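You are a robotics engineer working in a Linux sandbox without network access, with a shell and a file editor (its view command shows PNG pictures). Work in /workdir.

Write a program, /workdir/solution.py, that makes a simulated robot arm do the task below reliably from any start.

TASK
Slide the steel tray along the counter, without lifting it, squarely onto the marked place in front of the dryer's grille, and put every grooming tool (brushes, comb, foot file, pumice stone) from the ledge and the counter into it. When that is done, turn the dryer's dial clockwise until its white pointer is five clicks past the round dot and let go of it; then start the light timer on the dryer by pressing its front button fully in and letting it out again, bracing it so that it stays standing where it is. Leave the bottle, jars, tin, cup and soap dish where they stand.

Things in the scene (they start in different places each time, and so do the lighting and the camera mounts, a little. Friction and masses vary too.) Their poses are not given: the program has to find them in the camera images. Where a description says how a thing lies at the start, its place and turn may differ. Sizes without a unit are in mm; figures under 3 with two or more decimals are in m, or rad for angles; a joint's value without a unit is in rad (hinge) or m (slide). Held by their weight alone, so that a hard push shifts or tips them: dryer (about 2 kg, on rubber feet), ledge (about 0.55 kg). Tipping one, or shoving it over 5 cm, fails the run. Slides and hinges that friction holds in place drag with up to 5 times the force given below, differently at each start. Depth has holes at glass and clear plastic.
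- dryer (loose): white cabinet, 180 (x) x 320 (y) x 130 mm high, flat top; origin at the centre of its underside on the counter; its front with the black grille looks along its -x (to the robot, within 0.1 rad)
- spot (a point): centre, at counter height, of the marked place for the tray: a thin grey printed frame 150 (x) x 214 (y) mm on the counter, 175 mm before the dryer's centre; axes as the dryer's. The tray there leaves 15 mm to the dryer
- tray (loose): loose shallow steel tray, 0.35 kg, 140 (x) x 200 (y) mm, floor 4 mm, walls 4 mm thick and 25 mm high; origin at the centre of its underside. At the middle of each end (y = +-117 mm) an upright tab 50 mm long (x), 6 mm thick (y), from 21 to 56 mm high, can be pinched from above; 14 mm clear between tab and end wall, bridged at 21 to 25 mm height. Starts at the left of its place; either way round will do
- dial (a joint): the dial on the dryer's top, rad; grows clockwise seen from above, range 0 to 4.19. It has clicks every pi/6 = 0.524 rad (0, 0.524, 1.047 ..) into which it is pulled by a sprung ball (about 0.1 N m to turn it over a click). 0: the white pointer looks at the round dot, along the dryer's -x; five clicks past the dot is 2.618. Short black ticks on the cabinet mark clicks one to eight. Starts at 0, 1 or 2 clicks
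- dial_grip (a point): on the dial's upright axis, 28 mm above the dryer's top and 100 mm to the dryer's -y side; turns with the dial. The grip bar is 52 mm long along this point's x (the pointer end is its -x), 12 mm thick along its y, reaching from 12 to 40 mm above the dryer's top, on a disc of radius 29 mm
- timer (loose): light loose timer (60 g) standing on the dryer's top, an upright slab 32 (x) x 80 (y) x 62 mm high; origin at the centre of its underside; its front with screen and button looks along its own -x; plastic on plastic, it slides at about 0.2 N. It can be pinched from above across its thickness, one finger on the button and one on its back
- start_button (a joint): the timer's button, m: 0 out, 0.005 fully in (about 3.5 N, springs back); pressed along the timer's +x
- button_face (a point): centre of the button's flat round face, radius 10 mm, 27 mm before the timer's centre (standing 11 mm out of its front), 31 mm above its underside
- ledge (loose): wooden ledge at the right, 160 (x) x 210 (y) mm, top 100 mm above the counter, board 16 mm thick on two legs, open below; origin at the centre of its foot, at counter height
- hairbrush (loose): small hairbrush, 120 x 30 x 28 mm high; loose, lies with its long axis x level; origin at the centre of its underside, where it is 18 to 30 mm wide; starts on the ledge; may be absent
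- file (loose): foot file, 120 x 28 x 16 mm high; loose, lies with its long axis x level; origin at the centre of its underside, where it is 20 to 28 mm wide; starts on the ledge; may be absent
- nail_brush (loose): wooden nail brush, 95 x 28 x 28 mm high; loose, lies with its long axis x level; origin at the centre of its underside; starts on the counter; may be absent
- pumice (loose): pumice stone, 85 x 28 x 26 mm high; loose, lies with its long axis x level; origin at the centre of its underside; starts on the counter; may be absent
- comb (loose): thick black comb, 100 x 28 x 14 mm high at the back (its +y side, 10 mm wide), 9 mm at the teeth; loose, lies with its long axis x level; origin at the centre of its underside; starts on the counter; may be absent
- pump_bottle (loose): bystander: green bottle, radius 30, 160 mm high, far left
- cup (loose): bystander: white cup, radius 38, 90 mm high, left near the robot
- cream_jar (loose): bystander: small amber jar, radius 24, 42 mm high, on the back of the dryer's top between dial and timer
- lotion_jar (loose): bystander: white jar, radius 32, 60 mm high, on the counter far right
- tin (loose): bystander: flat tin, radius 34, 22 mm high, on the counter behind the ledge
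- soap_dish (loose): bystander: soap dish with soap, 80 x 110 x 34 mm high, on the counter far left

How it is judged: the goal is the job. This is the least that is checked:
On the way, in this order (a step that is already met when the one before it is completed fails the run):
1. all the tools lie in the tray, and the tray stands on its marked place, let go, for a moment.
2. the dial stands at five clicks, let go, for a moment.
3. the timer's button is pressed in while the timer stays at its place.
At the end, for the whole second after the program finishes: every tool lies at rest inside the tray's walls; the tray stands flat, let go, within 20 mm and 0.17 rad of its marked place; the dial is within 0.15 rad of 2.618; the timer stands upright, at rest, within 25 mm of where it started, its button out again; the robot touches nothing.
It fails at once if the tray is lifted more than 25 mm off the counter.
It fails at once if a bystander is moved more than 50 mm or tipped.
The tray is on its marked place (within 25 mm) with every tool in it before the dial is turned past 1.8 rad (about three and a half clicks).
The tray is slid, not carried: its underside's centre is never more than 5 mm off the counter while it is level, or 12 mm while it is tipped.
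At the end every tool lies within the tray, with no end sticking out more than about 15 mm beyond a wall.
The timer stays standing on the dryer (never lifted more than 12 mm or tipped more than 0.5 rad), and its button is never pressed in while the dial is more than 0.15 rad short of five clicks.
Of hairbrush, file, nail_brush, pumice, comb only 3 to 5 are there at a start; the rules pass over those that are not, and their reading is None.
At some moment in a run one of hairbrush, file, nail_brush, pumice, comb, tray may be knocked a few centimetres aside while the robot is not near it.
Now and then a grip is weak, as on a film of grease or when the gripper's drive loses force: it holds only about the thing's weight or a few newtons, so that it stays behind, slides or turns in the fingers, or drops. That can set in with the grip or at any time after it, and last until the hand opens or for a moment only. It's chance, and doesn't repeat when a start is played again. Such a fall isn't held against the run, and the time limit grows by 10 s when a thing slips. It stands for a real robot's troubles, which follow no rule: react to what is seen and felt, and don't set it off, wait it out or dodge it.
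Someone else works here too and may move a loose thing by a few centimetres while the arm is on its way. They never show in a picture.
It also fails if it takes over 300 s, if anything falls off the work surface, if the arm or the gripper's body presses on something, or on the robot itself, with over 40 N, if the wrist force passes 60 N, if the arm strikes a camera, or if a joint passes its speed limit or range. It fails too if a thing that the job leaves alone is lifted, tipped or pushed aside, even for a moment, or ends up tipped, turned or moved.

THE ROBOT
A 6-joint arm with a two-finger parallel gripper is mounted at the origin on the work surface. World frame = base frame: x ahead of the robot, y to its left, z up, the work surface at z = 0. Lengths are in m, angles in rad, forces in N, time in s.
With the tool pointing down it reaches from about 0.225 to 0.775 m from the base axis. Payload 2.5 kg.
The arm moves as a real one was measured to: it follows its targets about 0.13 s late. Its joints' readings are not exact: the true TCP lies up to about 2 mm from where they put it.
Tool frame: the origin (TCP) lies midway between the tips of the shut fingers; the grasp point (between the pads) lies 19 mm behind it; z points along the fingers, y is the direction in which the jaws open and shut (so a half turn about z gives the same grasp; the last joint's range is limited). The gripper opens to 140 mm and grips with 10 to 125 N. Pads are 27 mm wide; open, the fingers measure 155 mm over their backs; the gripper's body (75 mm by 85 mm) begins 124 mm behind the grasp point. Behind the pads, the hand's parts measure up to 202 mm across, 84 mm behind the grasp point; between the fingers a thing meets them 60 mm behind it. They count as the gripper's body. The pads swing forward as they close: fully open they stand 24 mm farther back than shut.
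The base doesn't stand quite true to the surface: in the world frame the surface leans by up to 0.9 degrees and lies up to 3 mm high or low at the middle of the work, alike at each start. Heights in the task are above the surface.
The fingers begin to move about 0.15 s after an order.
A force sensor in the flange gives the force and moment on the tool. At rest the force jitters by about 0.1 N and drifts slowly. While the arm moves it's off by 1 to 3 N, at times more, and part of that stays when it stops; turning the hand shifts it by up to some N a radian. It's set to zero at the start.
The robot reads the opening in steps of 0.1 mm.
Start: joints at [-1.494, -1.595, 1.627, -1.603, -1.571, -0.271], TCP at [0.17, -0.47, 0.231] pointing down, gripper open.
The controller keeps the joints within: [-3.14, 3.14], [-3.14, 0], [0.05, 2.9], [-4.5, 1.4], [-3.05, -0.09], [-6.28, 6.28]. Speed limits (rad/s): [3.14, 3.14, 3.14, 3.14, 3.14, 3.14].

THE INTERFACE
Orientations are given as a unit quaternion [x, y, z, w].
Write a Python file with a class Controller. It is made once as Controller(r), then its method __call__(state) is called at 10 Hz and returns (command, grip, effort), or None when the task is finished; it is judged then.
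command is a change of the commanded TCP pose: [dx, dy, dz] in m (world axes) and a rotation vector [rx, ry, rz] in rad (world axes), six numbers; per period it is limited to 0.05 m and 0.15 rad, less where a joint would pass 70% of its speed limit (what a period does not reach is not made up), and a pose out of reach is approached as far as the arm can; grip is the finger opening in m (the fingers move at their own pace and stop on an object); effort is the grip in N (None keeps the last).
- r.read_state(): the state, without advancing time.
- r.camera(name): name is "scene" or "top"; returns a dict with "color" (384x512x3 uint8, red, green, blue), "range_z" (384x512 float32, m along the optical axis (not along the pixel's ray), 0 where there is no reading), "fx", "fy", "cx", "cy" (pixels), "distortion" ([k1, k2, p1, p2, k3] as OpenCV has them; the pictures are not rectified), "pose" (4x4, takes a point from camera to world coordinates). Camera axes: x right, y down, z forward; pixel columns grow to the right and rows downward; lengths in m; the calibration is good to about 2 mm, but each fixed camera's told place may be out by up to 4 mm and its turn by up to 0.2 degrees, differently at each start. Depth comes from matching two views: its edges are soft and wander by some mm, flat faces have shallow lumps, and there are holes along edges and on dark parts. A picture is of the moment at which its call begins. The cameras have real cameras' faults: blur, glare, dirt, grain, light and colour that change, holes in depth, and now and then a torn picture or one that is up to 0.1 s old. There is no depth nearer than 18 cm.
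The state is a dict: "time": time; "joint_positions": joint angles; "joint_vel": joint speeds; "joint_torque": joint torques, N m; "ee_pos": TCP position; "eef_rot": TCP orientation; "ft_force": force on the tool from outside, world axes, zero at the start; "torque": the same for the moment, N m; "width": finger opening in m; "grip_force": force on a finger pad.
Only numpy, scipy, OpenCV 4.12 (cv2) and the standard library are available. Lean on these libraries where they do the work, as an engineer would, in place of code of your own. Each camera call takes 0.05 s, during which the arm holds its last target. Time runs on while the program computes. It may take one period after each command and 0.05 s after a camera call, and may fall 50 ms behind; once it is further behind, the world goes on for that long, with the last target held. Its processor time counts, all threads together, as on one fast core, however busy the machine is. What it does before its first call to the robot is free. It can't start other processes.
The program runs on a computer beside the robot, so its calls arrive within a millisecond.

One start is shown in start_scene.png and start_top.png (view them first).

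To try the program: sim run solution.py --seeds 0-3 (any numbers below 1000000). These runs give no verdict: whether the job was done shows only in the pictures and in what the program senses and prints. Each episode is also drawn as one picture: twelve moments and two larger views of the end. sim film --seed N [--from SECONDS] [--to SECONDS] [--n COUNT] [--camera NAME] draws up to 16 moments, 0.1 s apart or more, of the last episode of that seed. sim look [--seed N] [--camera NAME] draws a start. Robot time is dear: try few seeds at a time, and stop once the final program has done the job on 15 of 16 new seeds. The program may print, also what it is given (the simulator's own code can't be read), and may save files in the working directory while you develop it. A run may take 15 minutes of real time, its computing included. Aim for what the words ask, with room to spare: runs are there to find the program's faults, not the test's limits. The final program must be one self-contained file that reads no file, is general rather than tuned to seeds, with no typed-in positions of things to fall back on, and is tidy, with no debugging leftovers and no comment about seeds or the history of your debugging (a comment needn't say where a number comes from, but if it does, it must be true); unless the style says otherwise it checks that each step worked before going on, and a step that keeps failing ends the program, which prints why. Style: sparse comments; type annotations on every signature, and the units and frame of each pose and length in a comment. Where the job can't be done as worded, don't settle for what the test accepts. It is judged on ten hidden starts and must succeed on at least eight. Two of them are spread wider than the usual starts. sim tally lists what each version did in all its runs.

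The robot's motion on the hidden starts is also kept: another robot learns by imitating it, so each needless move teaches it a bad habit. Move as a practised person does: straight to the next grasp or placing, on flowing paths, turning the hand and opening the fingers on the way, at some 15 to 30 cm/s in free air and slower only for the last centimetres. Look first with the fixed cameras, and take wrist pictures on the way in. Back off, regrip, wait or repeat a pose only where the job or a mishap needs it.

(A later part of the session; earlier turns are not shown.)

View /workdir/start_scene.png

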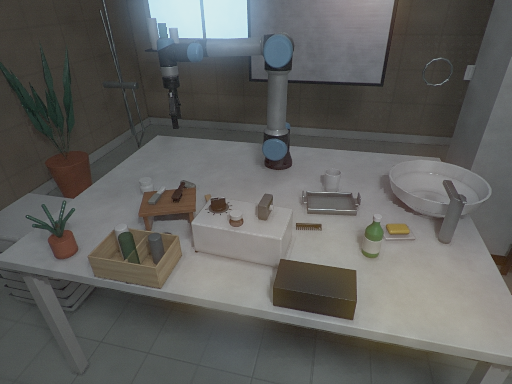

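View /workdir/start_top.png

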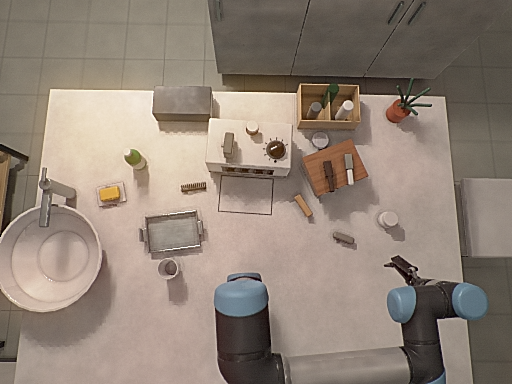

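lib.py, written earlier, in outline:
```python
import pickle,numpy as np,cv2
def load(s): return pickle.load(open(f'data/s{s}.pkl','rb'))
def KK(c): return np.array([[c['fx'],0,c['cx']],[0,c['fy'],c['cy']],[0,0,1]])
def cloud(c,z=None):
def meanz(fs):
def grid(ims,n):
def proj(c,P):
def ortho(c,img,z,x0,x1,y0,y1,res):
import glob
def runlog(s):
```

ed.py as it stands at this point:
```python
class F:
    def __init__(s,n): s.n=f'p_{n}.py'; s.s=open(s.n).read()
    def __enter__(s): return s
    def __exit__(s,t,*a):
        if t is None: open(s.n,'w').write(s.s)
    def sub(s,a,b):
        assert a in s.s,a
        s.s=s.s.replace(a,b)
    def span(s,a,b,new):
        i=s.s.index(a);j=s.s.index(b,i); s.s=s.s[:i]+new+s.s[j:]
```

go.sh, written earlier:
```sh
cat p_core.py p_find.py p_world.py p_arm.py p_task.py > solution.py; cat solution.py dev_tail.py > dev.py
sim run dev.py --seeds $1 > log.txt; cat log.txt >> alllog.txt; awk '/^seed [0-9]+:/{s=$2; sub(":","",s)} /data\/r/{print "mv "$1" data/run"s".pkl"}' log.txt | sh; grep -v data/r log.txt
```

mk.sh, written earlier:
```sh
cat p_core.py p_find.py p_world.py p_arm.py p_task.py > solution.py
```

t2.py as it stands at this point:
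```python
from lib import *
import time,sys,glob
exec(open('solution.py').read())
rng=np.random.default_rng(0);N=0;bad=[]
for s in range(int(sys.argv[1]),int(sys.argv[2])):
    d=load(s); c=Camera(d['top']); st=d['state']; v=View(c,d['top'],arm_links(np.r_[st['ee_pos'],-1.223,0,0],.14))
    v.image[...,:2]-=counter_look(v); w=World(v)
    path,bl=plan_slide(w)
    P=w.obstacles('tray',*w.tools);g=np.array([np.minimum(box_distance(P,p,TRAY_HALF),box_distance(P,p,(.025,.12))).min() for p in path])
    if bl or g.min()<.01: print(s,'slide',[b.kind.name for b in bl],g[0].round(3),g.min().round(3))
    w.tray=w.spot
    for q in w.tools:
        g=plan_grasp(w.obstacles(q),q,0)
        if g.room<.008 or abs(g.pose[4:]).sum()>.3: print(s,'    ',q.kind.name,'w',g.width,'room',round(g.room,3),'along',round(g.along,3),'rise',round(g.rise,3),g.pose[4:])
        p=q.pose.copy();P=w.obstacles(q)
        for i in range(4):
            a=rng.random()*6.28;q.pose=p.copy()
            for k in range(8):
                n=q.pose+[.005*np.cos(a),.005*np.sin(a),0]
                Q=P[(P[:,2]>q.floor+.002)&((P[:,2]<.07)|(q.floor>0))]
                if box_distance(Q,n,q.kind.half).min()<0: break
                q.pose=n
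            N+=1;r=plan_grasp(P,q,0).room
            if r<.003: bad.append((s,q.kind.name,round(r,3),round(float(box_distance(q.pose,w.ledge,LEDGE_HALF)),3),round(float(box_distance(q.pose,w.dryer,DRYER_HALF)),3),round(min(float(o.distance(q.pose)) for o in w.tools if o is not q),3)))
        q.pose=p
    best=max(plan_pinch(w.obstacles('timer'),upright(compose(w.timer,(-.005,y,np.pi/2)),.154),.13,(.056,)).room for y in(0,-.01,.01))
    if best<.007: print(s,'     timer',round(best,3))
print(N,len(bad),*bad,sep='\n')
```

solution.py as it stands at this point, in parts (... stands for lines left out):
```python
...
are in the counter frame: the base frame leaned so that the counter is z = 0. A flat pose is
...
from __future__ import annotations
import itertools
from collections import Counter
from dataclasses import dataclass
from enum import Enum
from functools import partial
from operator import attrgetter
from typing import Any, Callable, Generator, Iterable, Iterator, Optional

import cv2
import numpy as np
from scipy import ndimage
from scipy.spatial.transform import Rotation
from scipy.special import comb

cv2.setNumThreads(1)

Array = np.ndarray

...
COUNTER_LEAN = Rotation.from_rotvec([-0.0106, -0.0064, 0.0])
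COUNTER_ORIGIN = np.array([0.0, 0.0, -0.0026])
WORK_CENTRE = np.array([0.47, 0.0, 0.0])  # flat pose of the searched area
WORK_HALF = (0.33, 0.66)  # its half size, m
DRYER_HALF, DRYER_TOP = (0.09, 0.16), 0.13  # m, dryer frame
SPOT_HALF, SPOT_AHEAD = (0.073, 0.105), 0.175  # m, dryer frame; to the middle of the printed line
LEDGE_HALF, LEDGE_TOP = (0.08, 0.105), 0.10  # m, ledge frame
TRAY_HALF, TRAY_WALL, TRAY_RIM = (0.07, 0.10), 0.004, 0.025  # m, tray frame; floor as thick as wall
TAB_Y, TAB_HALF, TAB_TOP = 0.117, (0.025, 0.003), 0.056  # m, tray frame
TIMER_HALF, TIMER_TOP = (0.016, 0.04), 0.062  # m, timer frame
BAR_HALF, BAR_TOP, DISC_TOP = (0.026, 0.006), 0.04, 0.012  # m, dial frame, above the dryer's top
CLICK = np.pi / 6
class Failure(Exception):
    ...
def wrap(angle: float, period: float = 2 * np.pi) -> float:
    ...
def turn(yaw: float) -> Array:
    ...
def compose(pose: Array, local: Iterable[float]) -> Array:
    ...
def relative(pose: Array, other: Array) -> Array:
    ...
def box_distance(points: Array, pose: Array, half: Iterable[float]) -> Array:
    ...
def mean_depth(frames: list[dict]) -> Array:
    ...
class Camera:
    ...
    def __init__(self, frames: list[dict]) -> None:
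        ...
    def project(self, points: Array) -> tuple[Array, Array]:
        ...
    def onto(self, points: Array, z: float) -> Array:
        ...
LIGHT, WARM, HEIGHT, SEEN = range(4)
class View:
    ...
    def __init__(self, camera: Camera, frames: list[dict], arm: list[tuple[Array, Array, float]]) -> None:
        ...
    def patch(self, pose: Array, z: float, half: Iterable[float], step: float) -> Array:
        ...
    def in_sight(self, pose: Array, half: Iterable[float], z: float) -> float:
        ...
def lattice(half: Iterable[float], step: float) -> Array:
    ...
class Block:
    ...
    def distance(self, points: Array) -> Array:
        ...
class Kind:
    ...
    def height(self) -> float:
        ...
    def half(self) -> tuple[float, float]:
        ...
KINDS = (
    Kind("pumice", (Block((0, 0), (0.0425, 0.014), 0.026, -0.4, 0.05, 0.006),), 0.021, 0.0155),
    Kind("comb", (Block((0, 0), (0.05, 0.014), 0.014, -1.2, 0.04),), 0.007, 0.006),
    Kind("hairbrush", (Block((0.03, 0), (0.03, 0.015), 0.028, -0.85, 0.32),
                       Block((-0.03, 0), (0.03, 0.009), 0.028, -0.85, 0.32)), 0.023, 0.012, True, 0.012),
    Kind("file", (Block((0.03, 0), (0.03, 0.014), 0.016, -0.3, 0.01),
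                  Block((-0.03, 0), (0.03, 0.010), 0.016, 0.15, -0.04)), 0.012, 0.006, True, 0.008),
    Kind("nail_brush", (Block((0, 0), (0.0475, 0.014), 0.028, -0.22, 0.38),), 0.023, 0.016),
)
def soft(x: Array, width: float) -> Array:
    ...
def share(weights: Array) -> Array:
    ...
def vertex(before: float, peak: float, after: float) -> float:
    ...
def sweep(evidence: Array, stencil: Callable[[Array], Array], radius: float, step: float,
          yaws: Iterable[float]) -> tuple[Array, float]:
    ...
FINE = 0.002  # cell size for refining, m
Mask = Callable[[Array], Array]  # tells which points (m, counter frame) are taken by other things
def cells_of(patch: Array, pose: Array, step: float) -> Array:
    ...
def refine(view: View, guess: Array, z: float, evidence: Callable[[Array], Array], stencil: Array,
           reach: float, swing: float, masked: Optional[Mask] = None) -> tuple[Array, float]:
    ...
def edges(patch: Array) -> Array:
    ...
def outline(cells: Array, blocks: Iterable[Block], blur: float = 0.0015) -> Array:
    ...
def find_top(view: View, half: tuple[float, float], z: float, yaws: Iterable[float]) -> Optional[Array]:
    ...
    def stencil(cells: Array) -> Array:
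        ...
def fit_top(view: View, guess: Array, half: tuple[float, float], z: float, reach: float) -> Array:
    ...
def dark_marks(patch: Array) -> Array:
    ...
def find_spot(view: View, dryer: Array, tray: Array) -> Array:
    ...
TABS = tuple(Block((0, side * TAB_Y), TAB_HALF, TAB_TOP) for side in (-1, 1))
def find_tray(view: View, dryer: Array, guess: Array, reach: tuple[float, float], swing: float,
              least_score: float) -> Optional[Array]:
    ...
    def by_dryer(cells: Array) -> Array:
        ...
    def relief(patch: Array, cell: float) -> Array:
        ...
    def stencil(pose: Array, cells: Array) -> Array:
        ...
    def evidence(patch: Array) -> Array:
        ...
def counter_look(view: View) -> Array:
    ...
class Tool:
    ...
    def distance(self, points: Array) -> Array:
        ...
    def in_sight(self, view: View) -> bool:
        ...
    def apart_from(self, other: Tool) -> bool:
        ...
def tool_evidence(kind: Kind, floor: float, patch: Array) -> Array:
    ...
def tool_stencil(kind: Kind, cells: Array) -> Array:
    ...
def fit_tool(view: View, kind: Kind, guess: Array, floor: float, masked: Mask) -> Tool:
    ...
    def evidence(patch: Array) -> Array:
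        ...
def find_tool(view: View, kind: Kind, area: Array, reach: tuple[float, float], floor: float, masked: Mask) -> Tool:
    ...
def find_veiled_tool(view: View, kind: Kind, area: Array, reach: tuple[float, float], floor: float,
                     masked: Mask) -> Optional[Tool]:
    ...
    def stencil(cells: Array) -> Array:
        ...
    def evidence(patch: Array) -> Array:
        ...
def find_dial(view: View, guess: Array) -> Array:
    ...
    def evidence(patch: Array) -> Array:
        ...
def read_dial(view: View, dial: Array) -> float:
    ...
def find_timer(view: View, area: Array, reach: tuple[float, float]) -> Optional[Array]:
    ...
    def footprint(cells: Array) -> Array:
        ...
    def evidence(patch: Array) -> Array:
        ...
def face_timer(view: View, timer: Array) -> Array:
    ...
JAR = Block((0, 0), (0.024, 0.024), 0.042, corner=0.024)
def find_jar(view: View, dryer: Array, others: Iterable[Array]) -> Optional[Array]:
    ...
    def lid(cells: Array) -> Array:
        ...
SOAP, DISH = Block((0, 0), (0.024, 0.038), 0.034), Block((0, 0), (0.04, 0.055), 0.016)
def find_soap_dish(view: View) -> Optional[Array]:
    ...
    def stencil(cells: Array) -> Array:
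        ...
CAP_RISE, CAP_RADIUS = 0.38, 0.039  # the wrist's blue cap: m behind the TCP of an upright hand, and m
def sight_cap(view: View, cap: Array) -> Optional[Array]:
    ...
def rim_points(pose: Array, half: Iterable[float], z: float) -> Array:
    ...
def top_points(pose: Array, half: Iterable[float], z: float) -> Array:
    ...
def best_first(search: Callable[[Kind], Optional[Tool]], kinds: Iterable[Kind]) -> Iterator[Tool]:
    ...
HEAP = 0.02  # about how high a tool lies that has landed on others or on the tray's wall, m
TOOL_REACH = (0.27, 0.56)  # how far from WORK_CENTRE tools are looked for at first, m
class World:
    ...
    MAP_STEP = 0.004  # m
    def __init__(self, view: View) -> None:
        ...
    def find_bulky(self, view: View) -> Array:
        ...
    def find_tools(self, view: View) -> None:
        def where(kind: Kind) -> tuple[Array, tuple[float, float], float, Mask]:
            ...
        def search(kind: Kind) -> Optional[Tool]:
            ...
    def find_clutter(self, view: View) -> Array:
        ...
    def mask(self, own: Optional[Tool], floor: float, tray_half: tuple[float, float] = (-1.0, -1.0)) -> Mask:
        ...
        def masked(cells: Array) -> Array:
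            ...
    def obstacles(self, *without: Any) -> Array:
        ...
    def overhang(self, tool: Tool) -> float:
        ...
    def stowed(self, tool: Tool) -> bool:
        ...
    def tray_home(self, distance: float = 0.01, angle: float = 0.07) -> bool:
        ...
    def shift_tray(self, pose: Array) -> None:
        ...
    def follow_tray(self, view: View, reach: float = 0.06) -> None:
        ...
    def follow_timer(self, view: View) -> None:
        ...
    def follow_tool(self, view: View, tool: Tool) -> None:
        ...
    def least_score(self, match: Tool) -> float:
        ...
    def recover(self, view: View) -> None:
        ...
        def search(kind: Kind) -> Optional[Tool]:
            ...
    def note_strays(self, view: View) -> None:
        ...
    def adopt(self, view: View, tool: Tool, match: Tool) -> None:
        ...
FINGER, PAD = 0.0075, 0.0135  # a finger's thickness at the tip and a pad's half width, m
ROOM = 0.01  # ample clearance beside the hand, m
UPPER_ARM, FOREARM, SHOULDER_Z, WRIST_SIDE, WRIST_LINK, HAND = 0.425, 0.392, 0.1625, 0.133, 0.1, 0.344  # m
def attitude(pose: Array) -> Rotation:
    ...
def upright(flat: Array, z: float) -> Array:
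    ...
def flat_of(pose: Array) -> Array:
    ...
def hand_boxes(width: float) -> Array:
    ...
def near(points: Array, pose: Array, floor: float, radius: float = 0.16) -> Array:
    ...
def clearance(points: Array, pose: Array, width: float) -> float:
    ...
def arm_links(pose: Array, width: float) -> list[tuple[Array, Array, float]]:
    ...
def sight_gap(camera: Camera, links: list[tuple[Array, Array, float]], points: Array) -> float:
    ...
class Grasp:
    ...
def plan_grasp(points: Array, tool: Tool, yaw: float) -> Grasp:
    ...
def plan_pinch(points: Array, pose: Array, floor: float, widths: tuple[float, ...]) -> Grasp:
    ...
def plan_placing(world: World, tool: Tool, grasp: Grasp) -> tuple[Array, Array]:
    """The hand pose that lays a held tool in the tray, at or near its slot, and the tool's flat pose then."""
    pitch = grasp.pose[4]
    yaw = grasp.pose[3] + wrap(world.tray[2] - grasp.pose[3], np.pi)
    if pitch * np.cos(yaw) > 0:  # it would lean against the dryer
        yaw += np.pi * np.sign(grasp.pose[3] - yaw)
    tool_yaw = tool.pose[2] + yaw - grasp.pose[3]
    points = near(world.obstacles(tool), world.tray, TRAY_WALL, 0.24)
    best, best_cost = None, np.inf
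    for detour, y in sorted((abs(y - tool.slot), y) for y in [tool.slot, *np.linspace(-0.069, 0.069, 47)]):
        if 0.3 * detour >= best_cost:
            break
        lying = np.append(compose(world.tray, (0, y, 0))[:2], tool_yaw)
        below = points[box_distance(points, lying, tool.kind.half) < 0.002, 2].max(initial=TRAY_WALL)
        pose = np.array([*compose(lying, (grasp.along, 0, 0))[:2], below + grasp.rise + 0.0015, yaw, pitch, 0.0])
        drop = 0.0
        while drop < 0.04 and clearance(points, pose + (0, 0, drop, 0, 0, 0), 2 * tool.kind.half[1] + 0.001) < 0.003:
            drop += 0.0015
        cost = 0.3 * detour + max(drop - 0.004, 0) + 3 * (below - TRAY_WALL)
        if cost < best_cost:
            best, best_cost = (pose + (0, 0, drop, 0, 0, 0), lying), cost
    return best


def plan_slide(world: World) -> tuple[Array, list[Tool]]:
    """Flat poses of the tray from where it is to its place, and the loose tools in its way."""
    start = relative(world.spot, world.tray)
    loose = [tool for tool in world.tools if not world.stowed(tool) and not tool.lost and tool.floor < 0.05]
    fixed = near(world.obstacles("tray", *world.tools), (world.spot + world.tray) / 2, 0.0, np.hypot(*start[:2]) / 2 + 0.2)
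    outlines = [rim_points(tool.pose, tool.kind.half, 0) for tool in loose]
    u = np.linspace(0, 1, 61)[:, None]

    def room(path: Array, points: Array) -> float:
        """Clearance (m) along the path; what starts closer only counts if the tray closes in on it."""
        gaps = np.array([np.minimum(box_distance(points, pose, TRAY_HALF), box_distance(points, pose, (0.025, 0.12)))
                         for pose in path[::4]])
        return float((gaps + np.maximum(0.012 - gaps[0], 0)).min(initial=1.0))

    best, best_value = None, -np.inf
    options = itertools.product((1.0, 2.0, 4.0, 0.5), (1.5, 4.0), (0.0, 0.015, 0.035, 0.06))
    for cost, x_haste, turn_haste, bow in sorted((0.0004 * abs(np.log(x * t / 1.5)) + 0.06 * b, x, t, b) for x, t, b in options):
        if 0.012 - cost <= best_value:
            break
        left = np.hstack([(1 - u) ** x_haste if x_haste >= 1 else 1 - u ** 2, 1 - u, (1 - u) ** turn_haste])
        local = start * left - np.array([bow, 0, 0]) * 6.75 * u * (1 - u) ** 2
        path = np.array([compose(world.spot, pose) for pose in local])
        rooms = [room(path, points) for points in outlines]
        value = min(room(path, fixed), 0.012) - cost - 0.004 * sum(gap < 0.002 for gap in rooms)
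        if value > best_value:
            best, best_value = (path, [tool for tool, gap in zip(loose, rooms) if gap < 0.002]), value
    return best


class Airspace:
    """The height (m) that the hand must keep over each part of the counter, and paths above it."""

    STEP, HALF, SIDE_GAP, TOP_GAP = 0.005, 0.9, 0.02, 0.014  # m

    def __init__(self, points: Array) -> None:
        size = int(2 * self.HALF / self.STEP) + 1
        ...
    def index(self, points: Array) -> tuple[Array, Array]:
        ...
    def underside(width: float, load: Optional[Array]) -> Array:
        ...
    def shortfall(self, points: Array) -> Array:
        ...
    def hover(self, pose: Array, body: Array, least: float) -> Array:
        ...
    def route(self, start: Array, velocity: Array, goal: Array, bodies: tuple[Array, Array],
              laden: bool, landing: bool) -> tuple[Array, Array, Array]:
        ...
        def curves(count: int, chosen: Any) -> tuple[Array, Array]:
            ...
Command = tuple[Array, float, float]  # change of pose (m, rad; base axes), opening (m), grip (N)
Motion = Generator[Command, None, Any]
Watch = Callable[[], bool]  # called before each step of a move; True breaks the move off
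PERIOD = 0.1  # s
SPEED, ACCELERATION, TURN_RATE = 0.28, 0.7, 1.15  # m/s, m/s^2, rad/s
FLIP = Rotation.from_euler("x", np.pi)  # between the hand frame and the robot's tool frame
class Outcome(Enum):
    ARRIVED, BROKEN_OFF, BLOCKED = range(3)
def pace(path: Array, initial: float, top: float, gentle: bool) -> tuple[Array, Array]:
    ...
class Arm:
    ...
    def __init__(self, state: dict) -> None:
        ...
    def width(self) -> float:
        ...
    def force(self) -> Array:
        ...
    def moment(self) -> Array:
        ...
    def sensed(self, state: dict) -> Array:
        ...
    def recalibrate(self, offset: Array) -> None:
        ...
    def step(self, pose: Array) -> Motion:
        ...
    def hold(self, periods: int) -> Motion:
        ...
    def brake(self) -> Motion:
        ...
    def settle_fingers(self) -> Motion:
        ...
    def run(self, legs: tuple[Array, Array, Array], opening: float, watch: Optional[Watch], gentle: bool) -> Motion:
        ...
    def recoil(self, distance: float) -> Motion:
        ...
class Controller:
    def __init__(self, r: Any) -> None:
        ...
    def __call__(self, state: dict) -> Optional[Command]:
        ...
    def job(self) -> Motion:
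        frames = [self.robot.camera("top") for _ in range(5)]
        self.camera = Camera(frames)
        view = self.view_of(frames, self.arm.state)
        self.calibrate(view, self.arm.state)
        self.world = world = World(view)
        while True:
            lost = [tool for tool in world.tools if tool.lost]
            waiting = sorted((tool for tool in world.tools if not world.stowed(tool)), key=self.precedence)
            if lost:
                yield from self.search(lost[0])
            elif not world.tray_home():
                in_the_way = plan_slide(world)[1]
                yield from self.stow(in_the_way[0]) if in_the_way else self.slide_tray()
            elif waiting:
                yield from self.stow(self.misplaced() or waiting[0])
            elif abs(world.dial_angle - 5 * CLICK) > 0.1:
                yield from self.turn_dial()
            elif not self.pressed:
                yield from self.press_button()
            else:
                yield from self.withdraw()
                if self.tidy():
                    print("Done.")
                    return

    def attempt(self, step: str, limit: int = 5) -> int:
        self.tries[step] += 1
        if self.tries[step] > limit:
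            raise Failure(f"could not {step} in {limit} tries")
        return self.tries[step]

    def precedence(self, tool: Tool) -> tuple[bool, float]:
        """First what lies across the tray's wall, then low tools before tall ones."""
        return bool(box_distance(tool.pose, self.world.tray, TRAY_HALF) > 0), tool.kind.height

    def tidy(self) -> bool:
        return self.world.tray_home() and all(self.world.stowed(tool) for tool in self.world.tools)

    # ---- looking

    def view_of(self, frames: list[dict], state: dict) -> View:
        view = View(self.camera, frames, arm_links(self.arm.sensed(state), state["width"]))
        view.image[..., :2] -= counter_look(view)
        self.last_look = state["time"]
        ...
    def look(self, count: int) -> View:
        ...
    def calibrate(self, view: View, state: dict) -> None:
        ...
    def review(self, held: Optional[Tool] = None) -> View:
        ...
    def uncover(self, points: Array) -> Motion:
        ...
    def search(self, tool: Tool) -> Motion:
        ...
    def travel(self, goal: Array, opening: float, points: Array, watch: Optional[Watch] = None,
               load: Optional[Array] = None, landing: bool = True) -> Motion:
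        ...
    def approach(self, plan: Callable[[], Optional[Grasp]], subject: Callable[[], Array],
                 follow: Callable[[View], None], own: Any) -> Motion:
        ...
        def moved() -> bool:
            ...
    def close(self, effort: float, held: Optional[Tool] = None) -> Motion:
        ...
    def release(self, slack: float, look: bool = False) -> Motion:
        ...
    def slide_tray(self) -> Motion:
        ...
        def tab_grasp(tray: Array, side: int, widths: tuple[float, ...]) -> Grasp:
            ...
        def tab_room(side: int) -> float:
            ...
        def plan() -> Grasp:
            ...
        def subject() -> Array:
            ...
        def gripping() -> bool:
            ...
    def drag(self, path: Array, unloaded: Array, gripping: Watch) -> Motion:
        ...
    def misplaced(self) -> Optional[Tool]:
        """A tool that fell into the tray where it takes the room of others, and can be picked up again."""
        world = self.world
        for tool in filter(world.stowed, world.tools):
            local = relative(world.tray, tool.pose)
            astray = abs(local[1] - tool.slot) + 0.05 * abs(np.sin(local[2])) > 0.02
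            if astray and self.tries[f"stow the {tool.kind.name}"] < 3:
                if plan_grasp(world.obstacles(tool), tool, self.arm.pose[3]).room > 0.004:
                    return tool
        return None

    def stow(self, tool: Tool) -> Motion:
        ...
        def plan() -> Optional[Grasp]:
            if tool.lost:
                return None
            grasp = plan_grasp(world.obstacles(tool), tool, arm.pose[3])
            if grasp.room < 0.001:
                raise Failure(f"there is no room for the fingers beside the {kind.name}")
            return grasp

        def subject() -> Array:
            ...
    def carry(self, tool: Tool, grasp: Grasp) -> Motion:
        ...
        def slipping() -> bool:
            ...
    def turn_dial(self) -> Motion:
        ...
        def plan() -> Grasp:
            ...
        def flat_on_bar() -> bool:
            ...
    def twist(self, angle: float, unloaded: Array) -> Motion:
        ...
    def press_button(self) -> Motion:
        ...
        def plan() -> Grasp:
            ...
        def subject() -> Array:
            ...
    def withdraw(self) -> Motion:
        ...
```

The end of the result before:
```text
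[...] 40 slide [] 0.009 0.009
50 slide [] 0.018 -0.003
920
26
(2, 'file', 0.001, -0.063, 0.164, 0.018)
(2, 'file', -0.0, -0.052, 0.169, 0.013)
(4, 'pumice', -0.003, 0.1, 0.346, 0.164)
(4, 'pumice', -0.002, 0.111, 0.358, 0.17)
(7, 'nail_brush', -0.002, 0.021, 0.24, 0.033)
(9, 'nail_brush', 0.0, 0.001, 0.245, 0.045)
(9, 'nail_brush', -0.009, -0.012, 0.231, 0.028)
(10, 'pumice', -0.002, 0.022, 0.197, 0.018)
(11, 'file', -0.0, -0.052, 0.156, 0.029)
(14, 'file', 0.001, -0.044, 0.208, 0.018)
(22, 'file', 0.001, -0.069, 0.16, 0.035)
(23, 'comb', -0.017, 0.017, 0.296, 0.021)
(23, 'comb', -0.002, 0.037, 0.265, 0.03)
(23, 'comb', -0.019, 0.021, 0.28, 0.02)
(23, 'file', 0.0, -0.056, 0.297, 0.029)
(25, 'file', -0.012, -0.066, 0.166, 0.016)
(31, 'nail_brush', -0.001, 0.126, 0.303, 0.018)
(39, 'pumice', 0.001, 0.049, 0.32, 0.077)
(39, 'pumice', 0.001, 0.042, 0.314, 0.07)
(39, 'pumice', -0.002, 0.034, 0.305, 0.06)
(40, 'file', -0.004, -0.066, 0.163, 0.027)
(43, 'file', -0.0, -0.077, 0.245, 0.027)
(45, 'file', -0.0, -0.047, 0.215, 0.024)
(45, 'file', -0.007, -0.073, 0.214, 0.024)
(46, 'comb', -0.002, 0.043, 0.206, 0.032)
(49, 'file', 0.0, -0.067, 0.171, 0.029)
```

```bash
cd /workdir; cat > v4.py <<'E'
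from lib import *
import sys
exec(open('solution.py').read())
o=[]
for s in map(int,sys.argv[1:]):
    d=load(s); c=Camera(d['top']); st=d['state']; v=View(c,d['top'],arm_links(np.r_[st['ee_pos'],-1.223,0,0],.14))
    v.image[...,:2]-=counter_look(v); w=World(v); path,bl=plan_slide(w)
    im=cv2.cvtColor(np.clip((v.patch(np.array([.45,.15,np.pi/2]),.02,(.45,.25),.001)[:,::-1,0]+1.5)*130,0,255).astype(np.uint8),cv2.COLOR_GRAY2BGR)
    f=lambda P:np.c_[450-(P[:,1]-.15)*1000,250-(P[:,0]-.45)*1000].astype(int).tolist()
    for u in f(w.obstacles('tray')): cv2.circle(im,u,1,(255,0,255))
    for p in path[::10]:
        for u in f(rim_points(p,TRAY_HALF,0))+f(rim_points(p,(.025,.12),0)): cv2.circle(im,u,0,(0,120,0))
    o.append(im); print(s,relative(w.spot,w.tray).round(3))
cv2.imwrite('a.png',grid(o,2))
E
python3 v4.py 35 50 25 20
```

View /workdir/a.png

```text
35 [ 0.066  0.39  -0.122]
50 [-0.131  0.27   0.074]
25 [-0.146  0.148  0.042]
20 [0.008 0.258 0.083]
```

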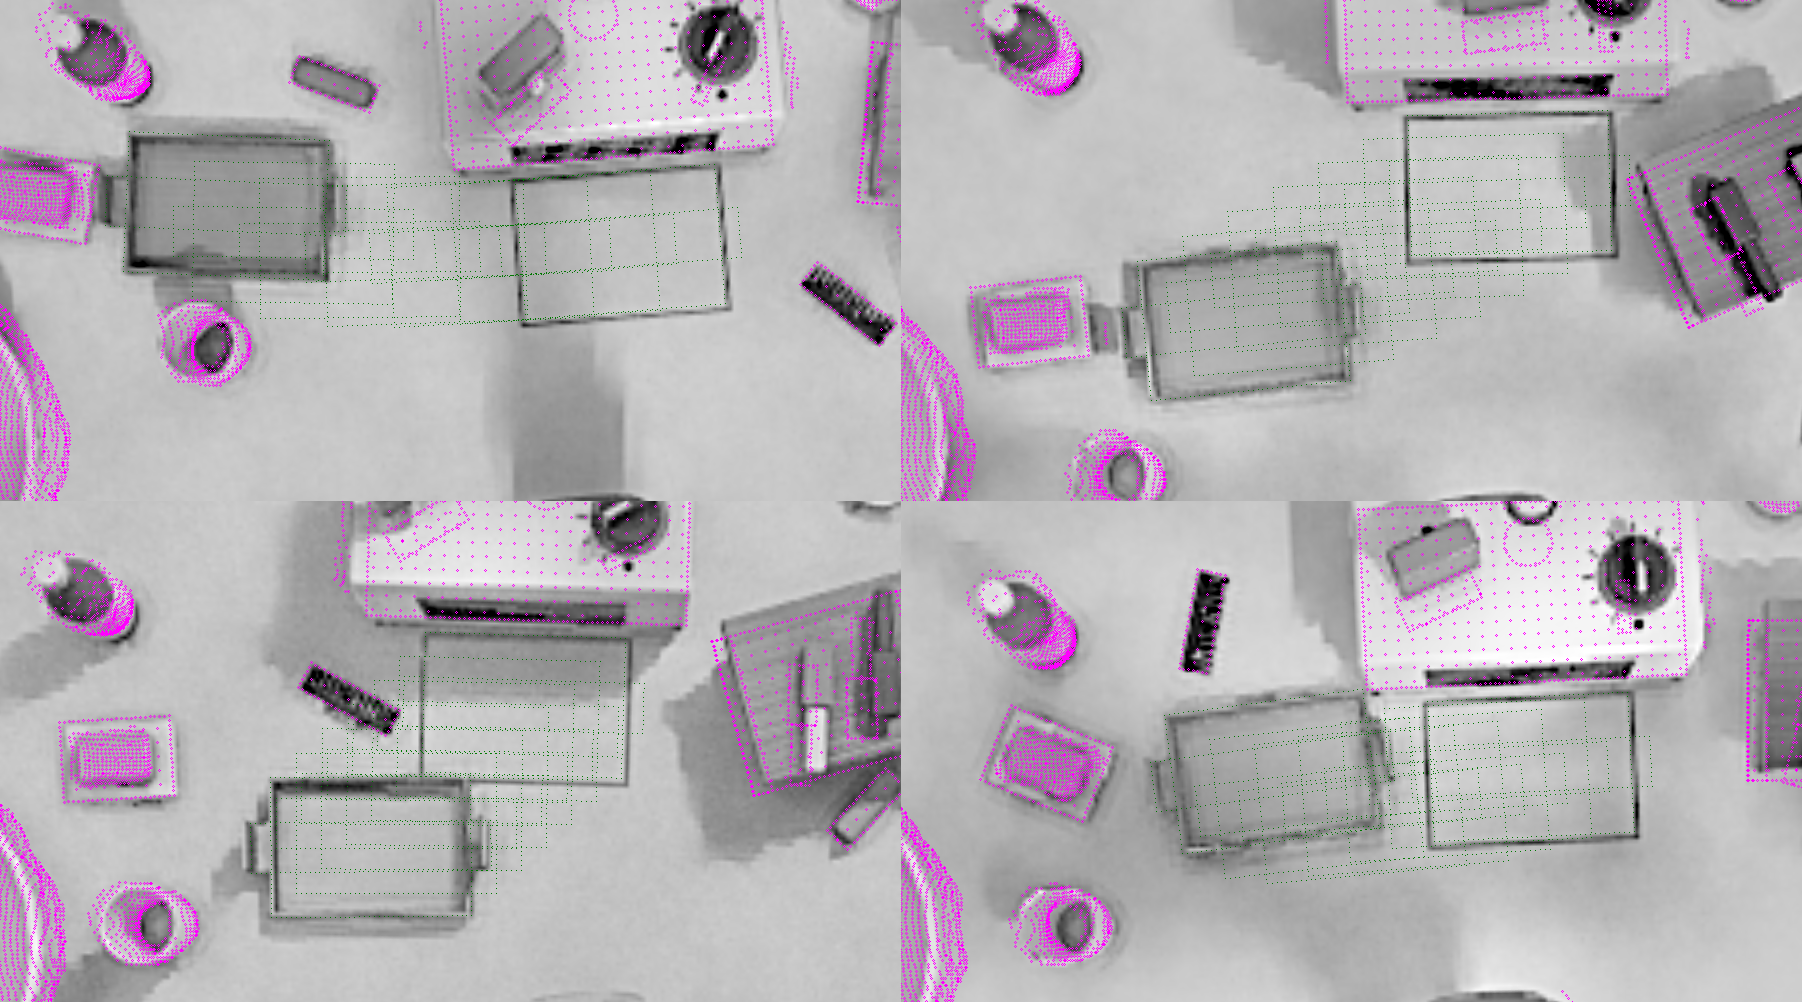

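```bash
cd /workdir; python3 - <<'E'
from ed import F
with F('core') as f: f.sub("from scipy.spatial.tr","from scipy.interpolate import CubicSpline\nfrom scipy.spatial.tr")
with F('arm') as f:
    f.span("def plan_slide","class Airspace",'''def tray_gaps(path: Array, points: Array) -> Array:
    """Level distance (m) of each of some points (m) from the tray at each flat pose of a path."""
    poses = path.T[..., None]
    return np.minimum(box_distance(points, poses, TRAY_HALF), box_distance(points, poses, (TAB_HALF[0], TAB_Y + TAB_HALF[1])))


def plan_slide(world: World) -> tuple[Array, list[Tool]]:
    """Flat poses of the tray from where it is to its place, and the loose tools in its way."""
    ample = 0.012  # m
    loose = [tool for tool in world.tools if not world.stowed(tool) and not tool.lost and tool.floor < 0.05]
    outlines = [rim_points(tool.pose, tool.kind.half, 0) for tool in loose]
    fixed = world.obstacles("tray", *world.tools)
    fixed = fixed[(fixed[:, 2] < 0.07) | (box_distance(fixed, world.ledge, LEDGE_HALF) > 0.001)]
    fixed = fixed[tray_gaps(np.linspace(world.tray, world.spot, 6), fixed).min(axis=0) < 0.09]
    fixed = fixed[np.unique(np.round(fixed[:, :2] / 0.005), axis=0, return_index=True)[1]]
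    ends = [compose(world.spot, (0, y, 0)) for y in (0.0, 0.004, 0.007)]
    end = next((end for end in ends if tray_gaps(end[None], fixed).min(initial=1.0) > 0.004), ends[-1])
    start = relative(end, world.tray)

    def room(path: Array, points: Array) -> float:
        """Clearance (m) along the path; what is close at either end only counts if it gets closer."""
        gaps = tray_gaps(path[::3], points)
        return float((gaps + np.maximum(ample - np.minimum(gaps[0], gaps[-1].clip(0) + (gaps[-1] < 0)), 0)).min(initial=1.0))

    # The path is a curve through one pose beside the straight line.
    sideways = np.append(turn(np.pi / 2) @ start[:2] / (np.hypot(*start[:2]) + 1e-9), 0)
    options = sorted((0.06 * abs(bow) + 0.008 * abs(twist) + 0.0002 * abs(at - 0.5), at, bow, twist)
                     for at, bow, twist in itertools.product((0.5, 0.3, 0.7), (0, -0.008, 0.008, -0.02, 0.02, -0.04, 0.04),
                                                             (0, -0.08, 0.08, -0.2, 0.2)))
    best, best_value = None, -np.inf
    for cost, at, bow, twist in options:
        if ample - cost <= best_value:
            break
        via = start * (1 - at) + bow * sideways + (0, 0, twist)
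        local = CubicSpline((0, at, 1), [start, via, np.zeros(3)], bc_type="natural")(np.linspace(0, 1, 61))
        path = np.c_[local[:, :2] @ turn(end[2]).T + end[:2], local[:, 2] + end[2]]
        in_the_way = [tool for tool, points in zip(loose, outlines) if room(path, points) < 0.004]
        value = min(room(path, fixed), ample) - cost - 0.004 * len(in_the_way)
        if value > best_value:
            best, best_value = (path, in_the_way), value
    return best


''')
    f.sub("cost = 0.3 * detour + max(drop - 0.004, 0) + 3 * (below - TRAY_WALL)","cost = 0.3 * detour + max(drop - 0.004, 0) + 3 * (below - TRAY_WALL) + (drop >= 0.04)")
with F('task') as f:
    f.sub("if grasp.room < 0.001:","if grasp.room < -0.002:")
    f.span("    def precedence","    def tidy",'''    def precedence(self, tool: Tool) -> tuple[bool, float]:
        """First what lies across the tray's wall, then low tools before tall ones."""
        return bool(box_distance(tool.pose, self.world.tray, TRAY_HALF) > 0), tool.kind.height

    def graspable(self, tool: Tool) -> bool:
        return plan_grasp(self.world.obstacles(tool), tool, self.arm.pose[3]).room > 0.004

''')
    f.sub("self.misplaced() or waiting[0])","self.misplaced() or next(filter(self.graspable, waiting), waiting[0]))")
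    f.sub('''            if astray and self.tries[f"stow the {tool.kind.name}"] < 3:
                if plan_grasp(world.obstacles(tool), tool, self.arm.pose[3]).room > 0.004:
                    return tool
''','''            if astray and self.tries[f"stow the {tool.kind.name}"] < 3 and self.graspable(tool):
                return tool
''')
E
sh mk.sh; sed -i 's/for i in range(4):/for i in range(0):/; s/path,bl=plan_slide(w)/t=time.process_time();path,bl=plan_slide(w);t=time.process_time()-t/; s/g.min().round(3))/g.min().round(3),round(t,2))/; s/P=w.obstacles(.tray.,\*w.tools);/&P=P[P[:,2]<.07];/; s/if bl or/if bl or t>.05 or/' t2.py; python3 t2.py 0 56 | grep slide;  sh go.sh 6,8,22,35 inj.py
```

```text
5 slide [] 0.005 0.005 0.01
20 slide [] 0.004 0.004 0.08
22 slide [] 0.004 0.004 0.01
25 slide ['comb'] 0.068 0.015 0.07
35 slide [] 0.01 0.007 0.15
40 slide [] 0.009 0.009 0.01
42 slide [] 0.014 0.014 0.1
50 slide [] 0.018 0.005 0.01
seed 6: ran (68.65 s, 2.7 s of it while the program computed)
  peaks (forces smoothed over 0.04 s; joint_speed as a share of its limit): {'wrist_N': 5.02, 'joint_speed': 0.43}; upsets: ['hairbrush knocked at 21.8 s']
  printed:
    0.0 slide_tray 
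    7.9 stow comb
    13.4 stow file
       16.7 comb placed d=[ -1.  -0. -42.] 0.70->0.85 floor 0.004
    20.7 stow pumice
       23.9 hairbrush LOST d=[0. 0. 0.] 0.90->0.90 floor 0.100
       23.9 recover hairbrush [ 0.584 -0.209  2.5  ] floor 0.000 score 0.90 stowed False
       INJECT drop 26.4 0.12
       26.6 BROKEN_OFF at [0.489 0.069 0.123] w 0.0371 F [-4.4 -1.2  0. ]
    27.0 search pumice
    27.0 uncover 
       28.2 file placed d=[  4.  -1. -15.] 0.70->0.78 floor 0.004
       28.2 recover pumice [0.485 0.036 0.167] floor 0.016 score 0.82 stowed True
    28.2 stow pumice
       28.9 pumice MOVED d=[   0.   -2. -150.] 0.82->0.77 floor 0.017
       28.9 BROKEN_OFF at [ 0.429 -0.056  0.133] w 0.0800 F [-4.1 -2.2 -0.3]
    32.2 stow hairbrush
       INJECT offset -0.025
       34.7 pumice placed d=[ 5.  0. 16.] 0.70->0.73 floor 0.004
       35.6 BROKEN_OFF at [ 0.543 -0.173  0.058] w 0.0094 F [-0.5 -1.5 -1.5]
    35.9 search hairbrush
    35.9 uncover 
       37.2 file MOVED d=[-5.  1. 28.] 0.78->0.82 floor 0.004
       37.2 recover hairbrush [ 0.583 -0.208  2.617] floor 0.000 score 0.82 stowed False
    37.2 stow hairbrush
       INJECT drop 40.6 0.2
       40.9 BROKEN_OFF at [ 0.48  -0.115  0.096] w 0.0377 F [-2.1  0.7  0.5]
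    41.2 search hairbrush
    41.2 uncover 
       42.5 recover hairbrush [ 0.519 -0.092  2.65 ] floor 0.000 score 0.73 stowed False
    42.5 stow hairbrush
    49.4 stow nail_brush
       52.5 pumice MOVED d=[ -4.   1. -92.] 0.74->0.76 floor 0.004
       52.5 hairbrush placed d=[-6. -0. 61.] 0.70->0.74 floor 0.004
    56.3 turn_dial 
       59.7 nail_brush placed d=[ -1.   0. -48.] 0.70->0.92 floor 0.004
    62.5 press_button 
    66.2 uncover 
    Done.
    end [0. 0. 0.] [('p', 1, -67, -6), ('c', 0, -34, 177), ('h', -6, 0, 3), ('f', -1, 35, 1), ('n', 1, 69, 176)]
seed 8: ran (64.39 s, 1.74 s of it while the program computed)
  peaks (forces smoothed over 0.04 s; joint_speed as a share of its limit): {'wrist_N': 6.12, 'joint_speed': 0.47}; upsets: ['tray was moved 16 mm at 4.2 s', 'comb knocked at 21.0 s']
  printed:
    0.0 slide_tray 
       4.3 TRAY d=[ 5. 16.  4.] off=[-48. 323. -71.]
       4.5 BROKEN_OFF at [0.388 0.199 0.111] w 0.0900 F [ 5.   1.3 -4.2]
    8.9 stow comb
       INJECT drop 13.1 0.2
       13.3 BROKEN_OFF at [ 0.396 -0.171  0.097] w 0.0370 F [4.8 3.3 0.6]
    13.7 search comb
    13.7 uncover 
       14.9 recover comb [ 0.381 -0.156  0.523] floor 0.000 score 0.83 stowed False
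    14.9 stow comb
    19.8 stow file
       22.6 comb placed d=[ 0. 72. -9.] 0.70->0.98 floor 0.004
    25.9 stow pumice
       INJECT drop 30.3 0.2
       30.5 BROKEN_OFF at [0.399 0.135 0.089] w 0.0371 F [ 3.9  1.3 -0.6]
    30.9 search pumice
    30.9 uncover 
       32.1 file placed d=[ 0.  0. -7.] 0.70->0.73 floor 0.004
       32.1 recover pumice [0.375 0.193 1.415] floor 0.000 score 0.93 stowed False
    32.1 stow pumice
    38.3 stow nail_brush
       40.9 pumice placed d=[  0.   2. -27.] 0.70->0.78 floor 0.004
       INJECT drop 42.4 0.12
       42.6 BROKEN_OFF at [ 0.409 -0.097  0.094] w 0.0371 F [4.5 0.6 0.4]
    43.0 search nail_brush
    43.0 uncover 
       44.2 recover nail_brush [ 0.405 -0.12  -0.791] floor 0.000 score 0.66 stowed False
    44.2 stow nail_brush
    51.3 turn_dial 
       55.0 nail_brush placed d=[  4.   0. -13.] 0.70->0.71 floor 0.004
    58.2 press_button 
    61.9 uncover 
    Done.
    end [ 0. -0.  0.] [('p', -2, -64, 0), ('c', 0, 50, -1), ('f', 1, 9, 1), ('n', -4, -24, 177)]
seed 22: ran (46.68 s, 1.57 s of it while the program computed)
  peaks (forces smoothed over 0.04 s; joint_speed as a share of its limit): {'wrist_N': 5.1, 'joint_speed': 0.28}
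  printed:
    0.0 slide_tray 
    8.1 stow comb
       INJECT drop 14.0 0.07
       14.2 BROKEN_OFF at [0.482 0.003 0.067] w 0.0370 F [-0.4 -0.4  0.9]
    14.6 search comb
    14.6 uncover 
       15.9 recover comb [0.474 0.013 0.088] floor 0.004 score 0.86 stowed True
    15.9 stow comb
       16.4 comb MOVED d=[ 8.  0. -4.] 0.86->0.95 floor 0.004
       16.4 BROKEN_OFF at [ 0.591 -0.016  0.217] w 0.0501 F [ 1.7 -1.3  0. ]
    20.1 stow file
       22.7 comb placed d=[2. 1. 1.] 0.70->0.92 floor 0.004
       INJECT drop 23.9 0.2
       24.1 BROKEN_OFF at [ 0.511 -0.1    0.149] w 0.0370 F [-0.4 -2.1  1.4]
    24.5 search file
    24.5 uncover 
       25.7 recover file [ 0.525 -0.207  6.712] floor 0.000 score 0.70 stowed False
    25.7 stow pumice
    32.2 stow hairbrush
       34.9 pumice placed d=[ -2.   4. -85.] 0.70->0.78 floor 0.004
    38.1 stow nail_brush
       INJECT offset -0.025
       41.4 hairbrush placed d=[ -1.   1. -21.] 0.70->0.92 floor 0.004
    45.4 stow file
    Stopped: there is no room for the fingers beside the file.
    end [0. 0. 0.] [('p', -2, -65, -5), ('c', 2, -34, 0), ('h', -1, 1, -1), ('f', 19, -220, 21), ('n', 0, 69, -1)]
seed 35: ran (66.66 s, 1.71 s of it while the program computed)
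  peaks (forces smoothed over 0.04 s; joint_speed as a share of its limit): {'wrist_N': 38.8, 'joint_speed': 0.41}; upsets: ['tray was moved 22 mm at 4.0 s']
  printed:
    0.0 slide_tray 
       4.5 TRAY d=[  8. -20.  18.] off=[  72.  369. -104.]
       4.5 BROKEN_OFF at [0.485 0.248 0.087] w 0.0900 F [ 1.4  1.7 -0.5]
    9.4 stow comb
    14.7 stow file
       17.7 comb placed d=[ 4.  0. -4.] 0.70->0.76 floor 0.004
    21.4 stow pumice
       24.5 comb MOVED d=[ 6. -0.  1.] 0.76->0.82 floor 0.004
       24.5 file placed d=[-0. -1.  4.] 0.70->0.80 floor 0.004
    28.4 stow hairbrush
       INJECT offset -0.025
       30.7 pumice placed d=[-0.  2. -3.] 0.70->0.76 floor 0.004
       30.7 comb MOVED d=[-8.  0. -2.] 0.82->0.73 floor 0.004
       33.3 BLOCKED at [ 0.47  -0.019  0.031] w 0.0280 F [-11.5   2.8  23.6]
    33.7 stow nail_brush
       36.2 comb MOVED d=[ 8.  0. 55.] 0.73->0.70 floor 0.004
       36.2 hairbrush placed d=[ 24.   2. -39.] 0.70->0.76 floor 0.015
    37.0 stow hairbrush
       INJECT drop 39.9 0.12
       40.1 BROKEN_OFF at [ 0.494 -0.016  0.043] w 0.0392 F [ 0.7  1.7 -0.1]
       INJECT drop 40.4 0.07
       40.6 BROKEN_OFF at [ 0.494 -0.016  0.056] w 0.0387 F [ 0.9  1.6 -0.9]
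    41.0 search hairbrush
    41.0 uncover 
       42.4 recover hairbrush [ 0.478 -0.017  0.039] floor 0.012 score 0.84 stowed False
       strays 9 [0.056 0.    0.052]
    42.4 stow hairbrush
       strays 9 [0.056 0.    0.052]
    48.1 stow nail_brush
       50.6 comb MOVED d=[  8.   1. 150.] 0.70->0.64 floor 0.004
       50.6 hairbrush placed d=[ 3.  0. -7.] 0.70->0.79 floor 0.004
    54.4 turn_dial 
       56.8 comb MOVED d=[ -37.    5. -234.] 0.64->0.72 floor 0.004
       56.8 nail_brush placed d=[  1.   1. -34.] 0.70->0.96 floor 0.004
    60.1 press_button 
    64.2 uncover 
    Done.
    end [0. 0. 0.] [('p', 0, -67, 0), ('c', -19, -34, -2), ('h', 6, 0, 0), ('f', 0, 35, 1), ('n', 1, 70, -2)]
seed 6 drawn, picture: /workdir/pics/film_76_6.png
seed 8 drawn, picture: /workdir/pics/film_76_8.png
seed 22 drawn, picture: /workdir/pics/film_76_22.png
seed 35 drawn, picture: /workdir/pics/film_76_35.png
4 run
```

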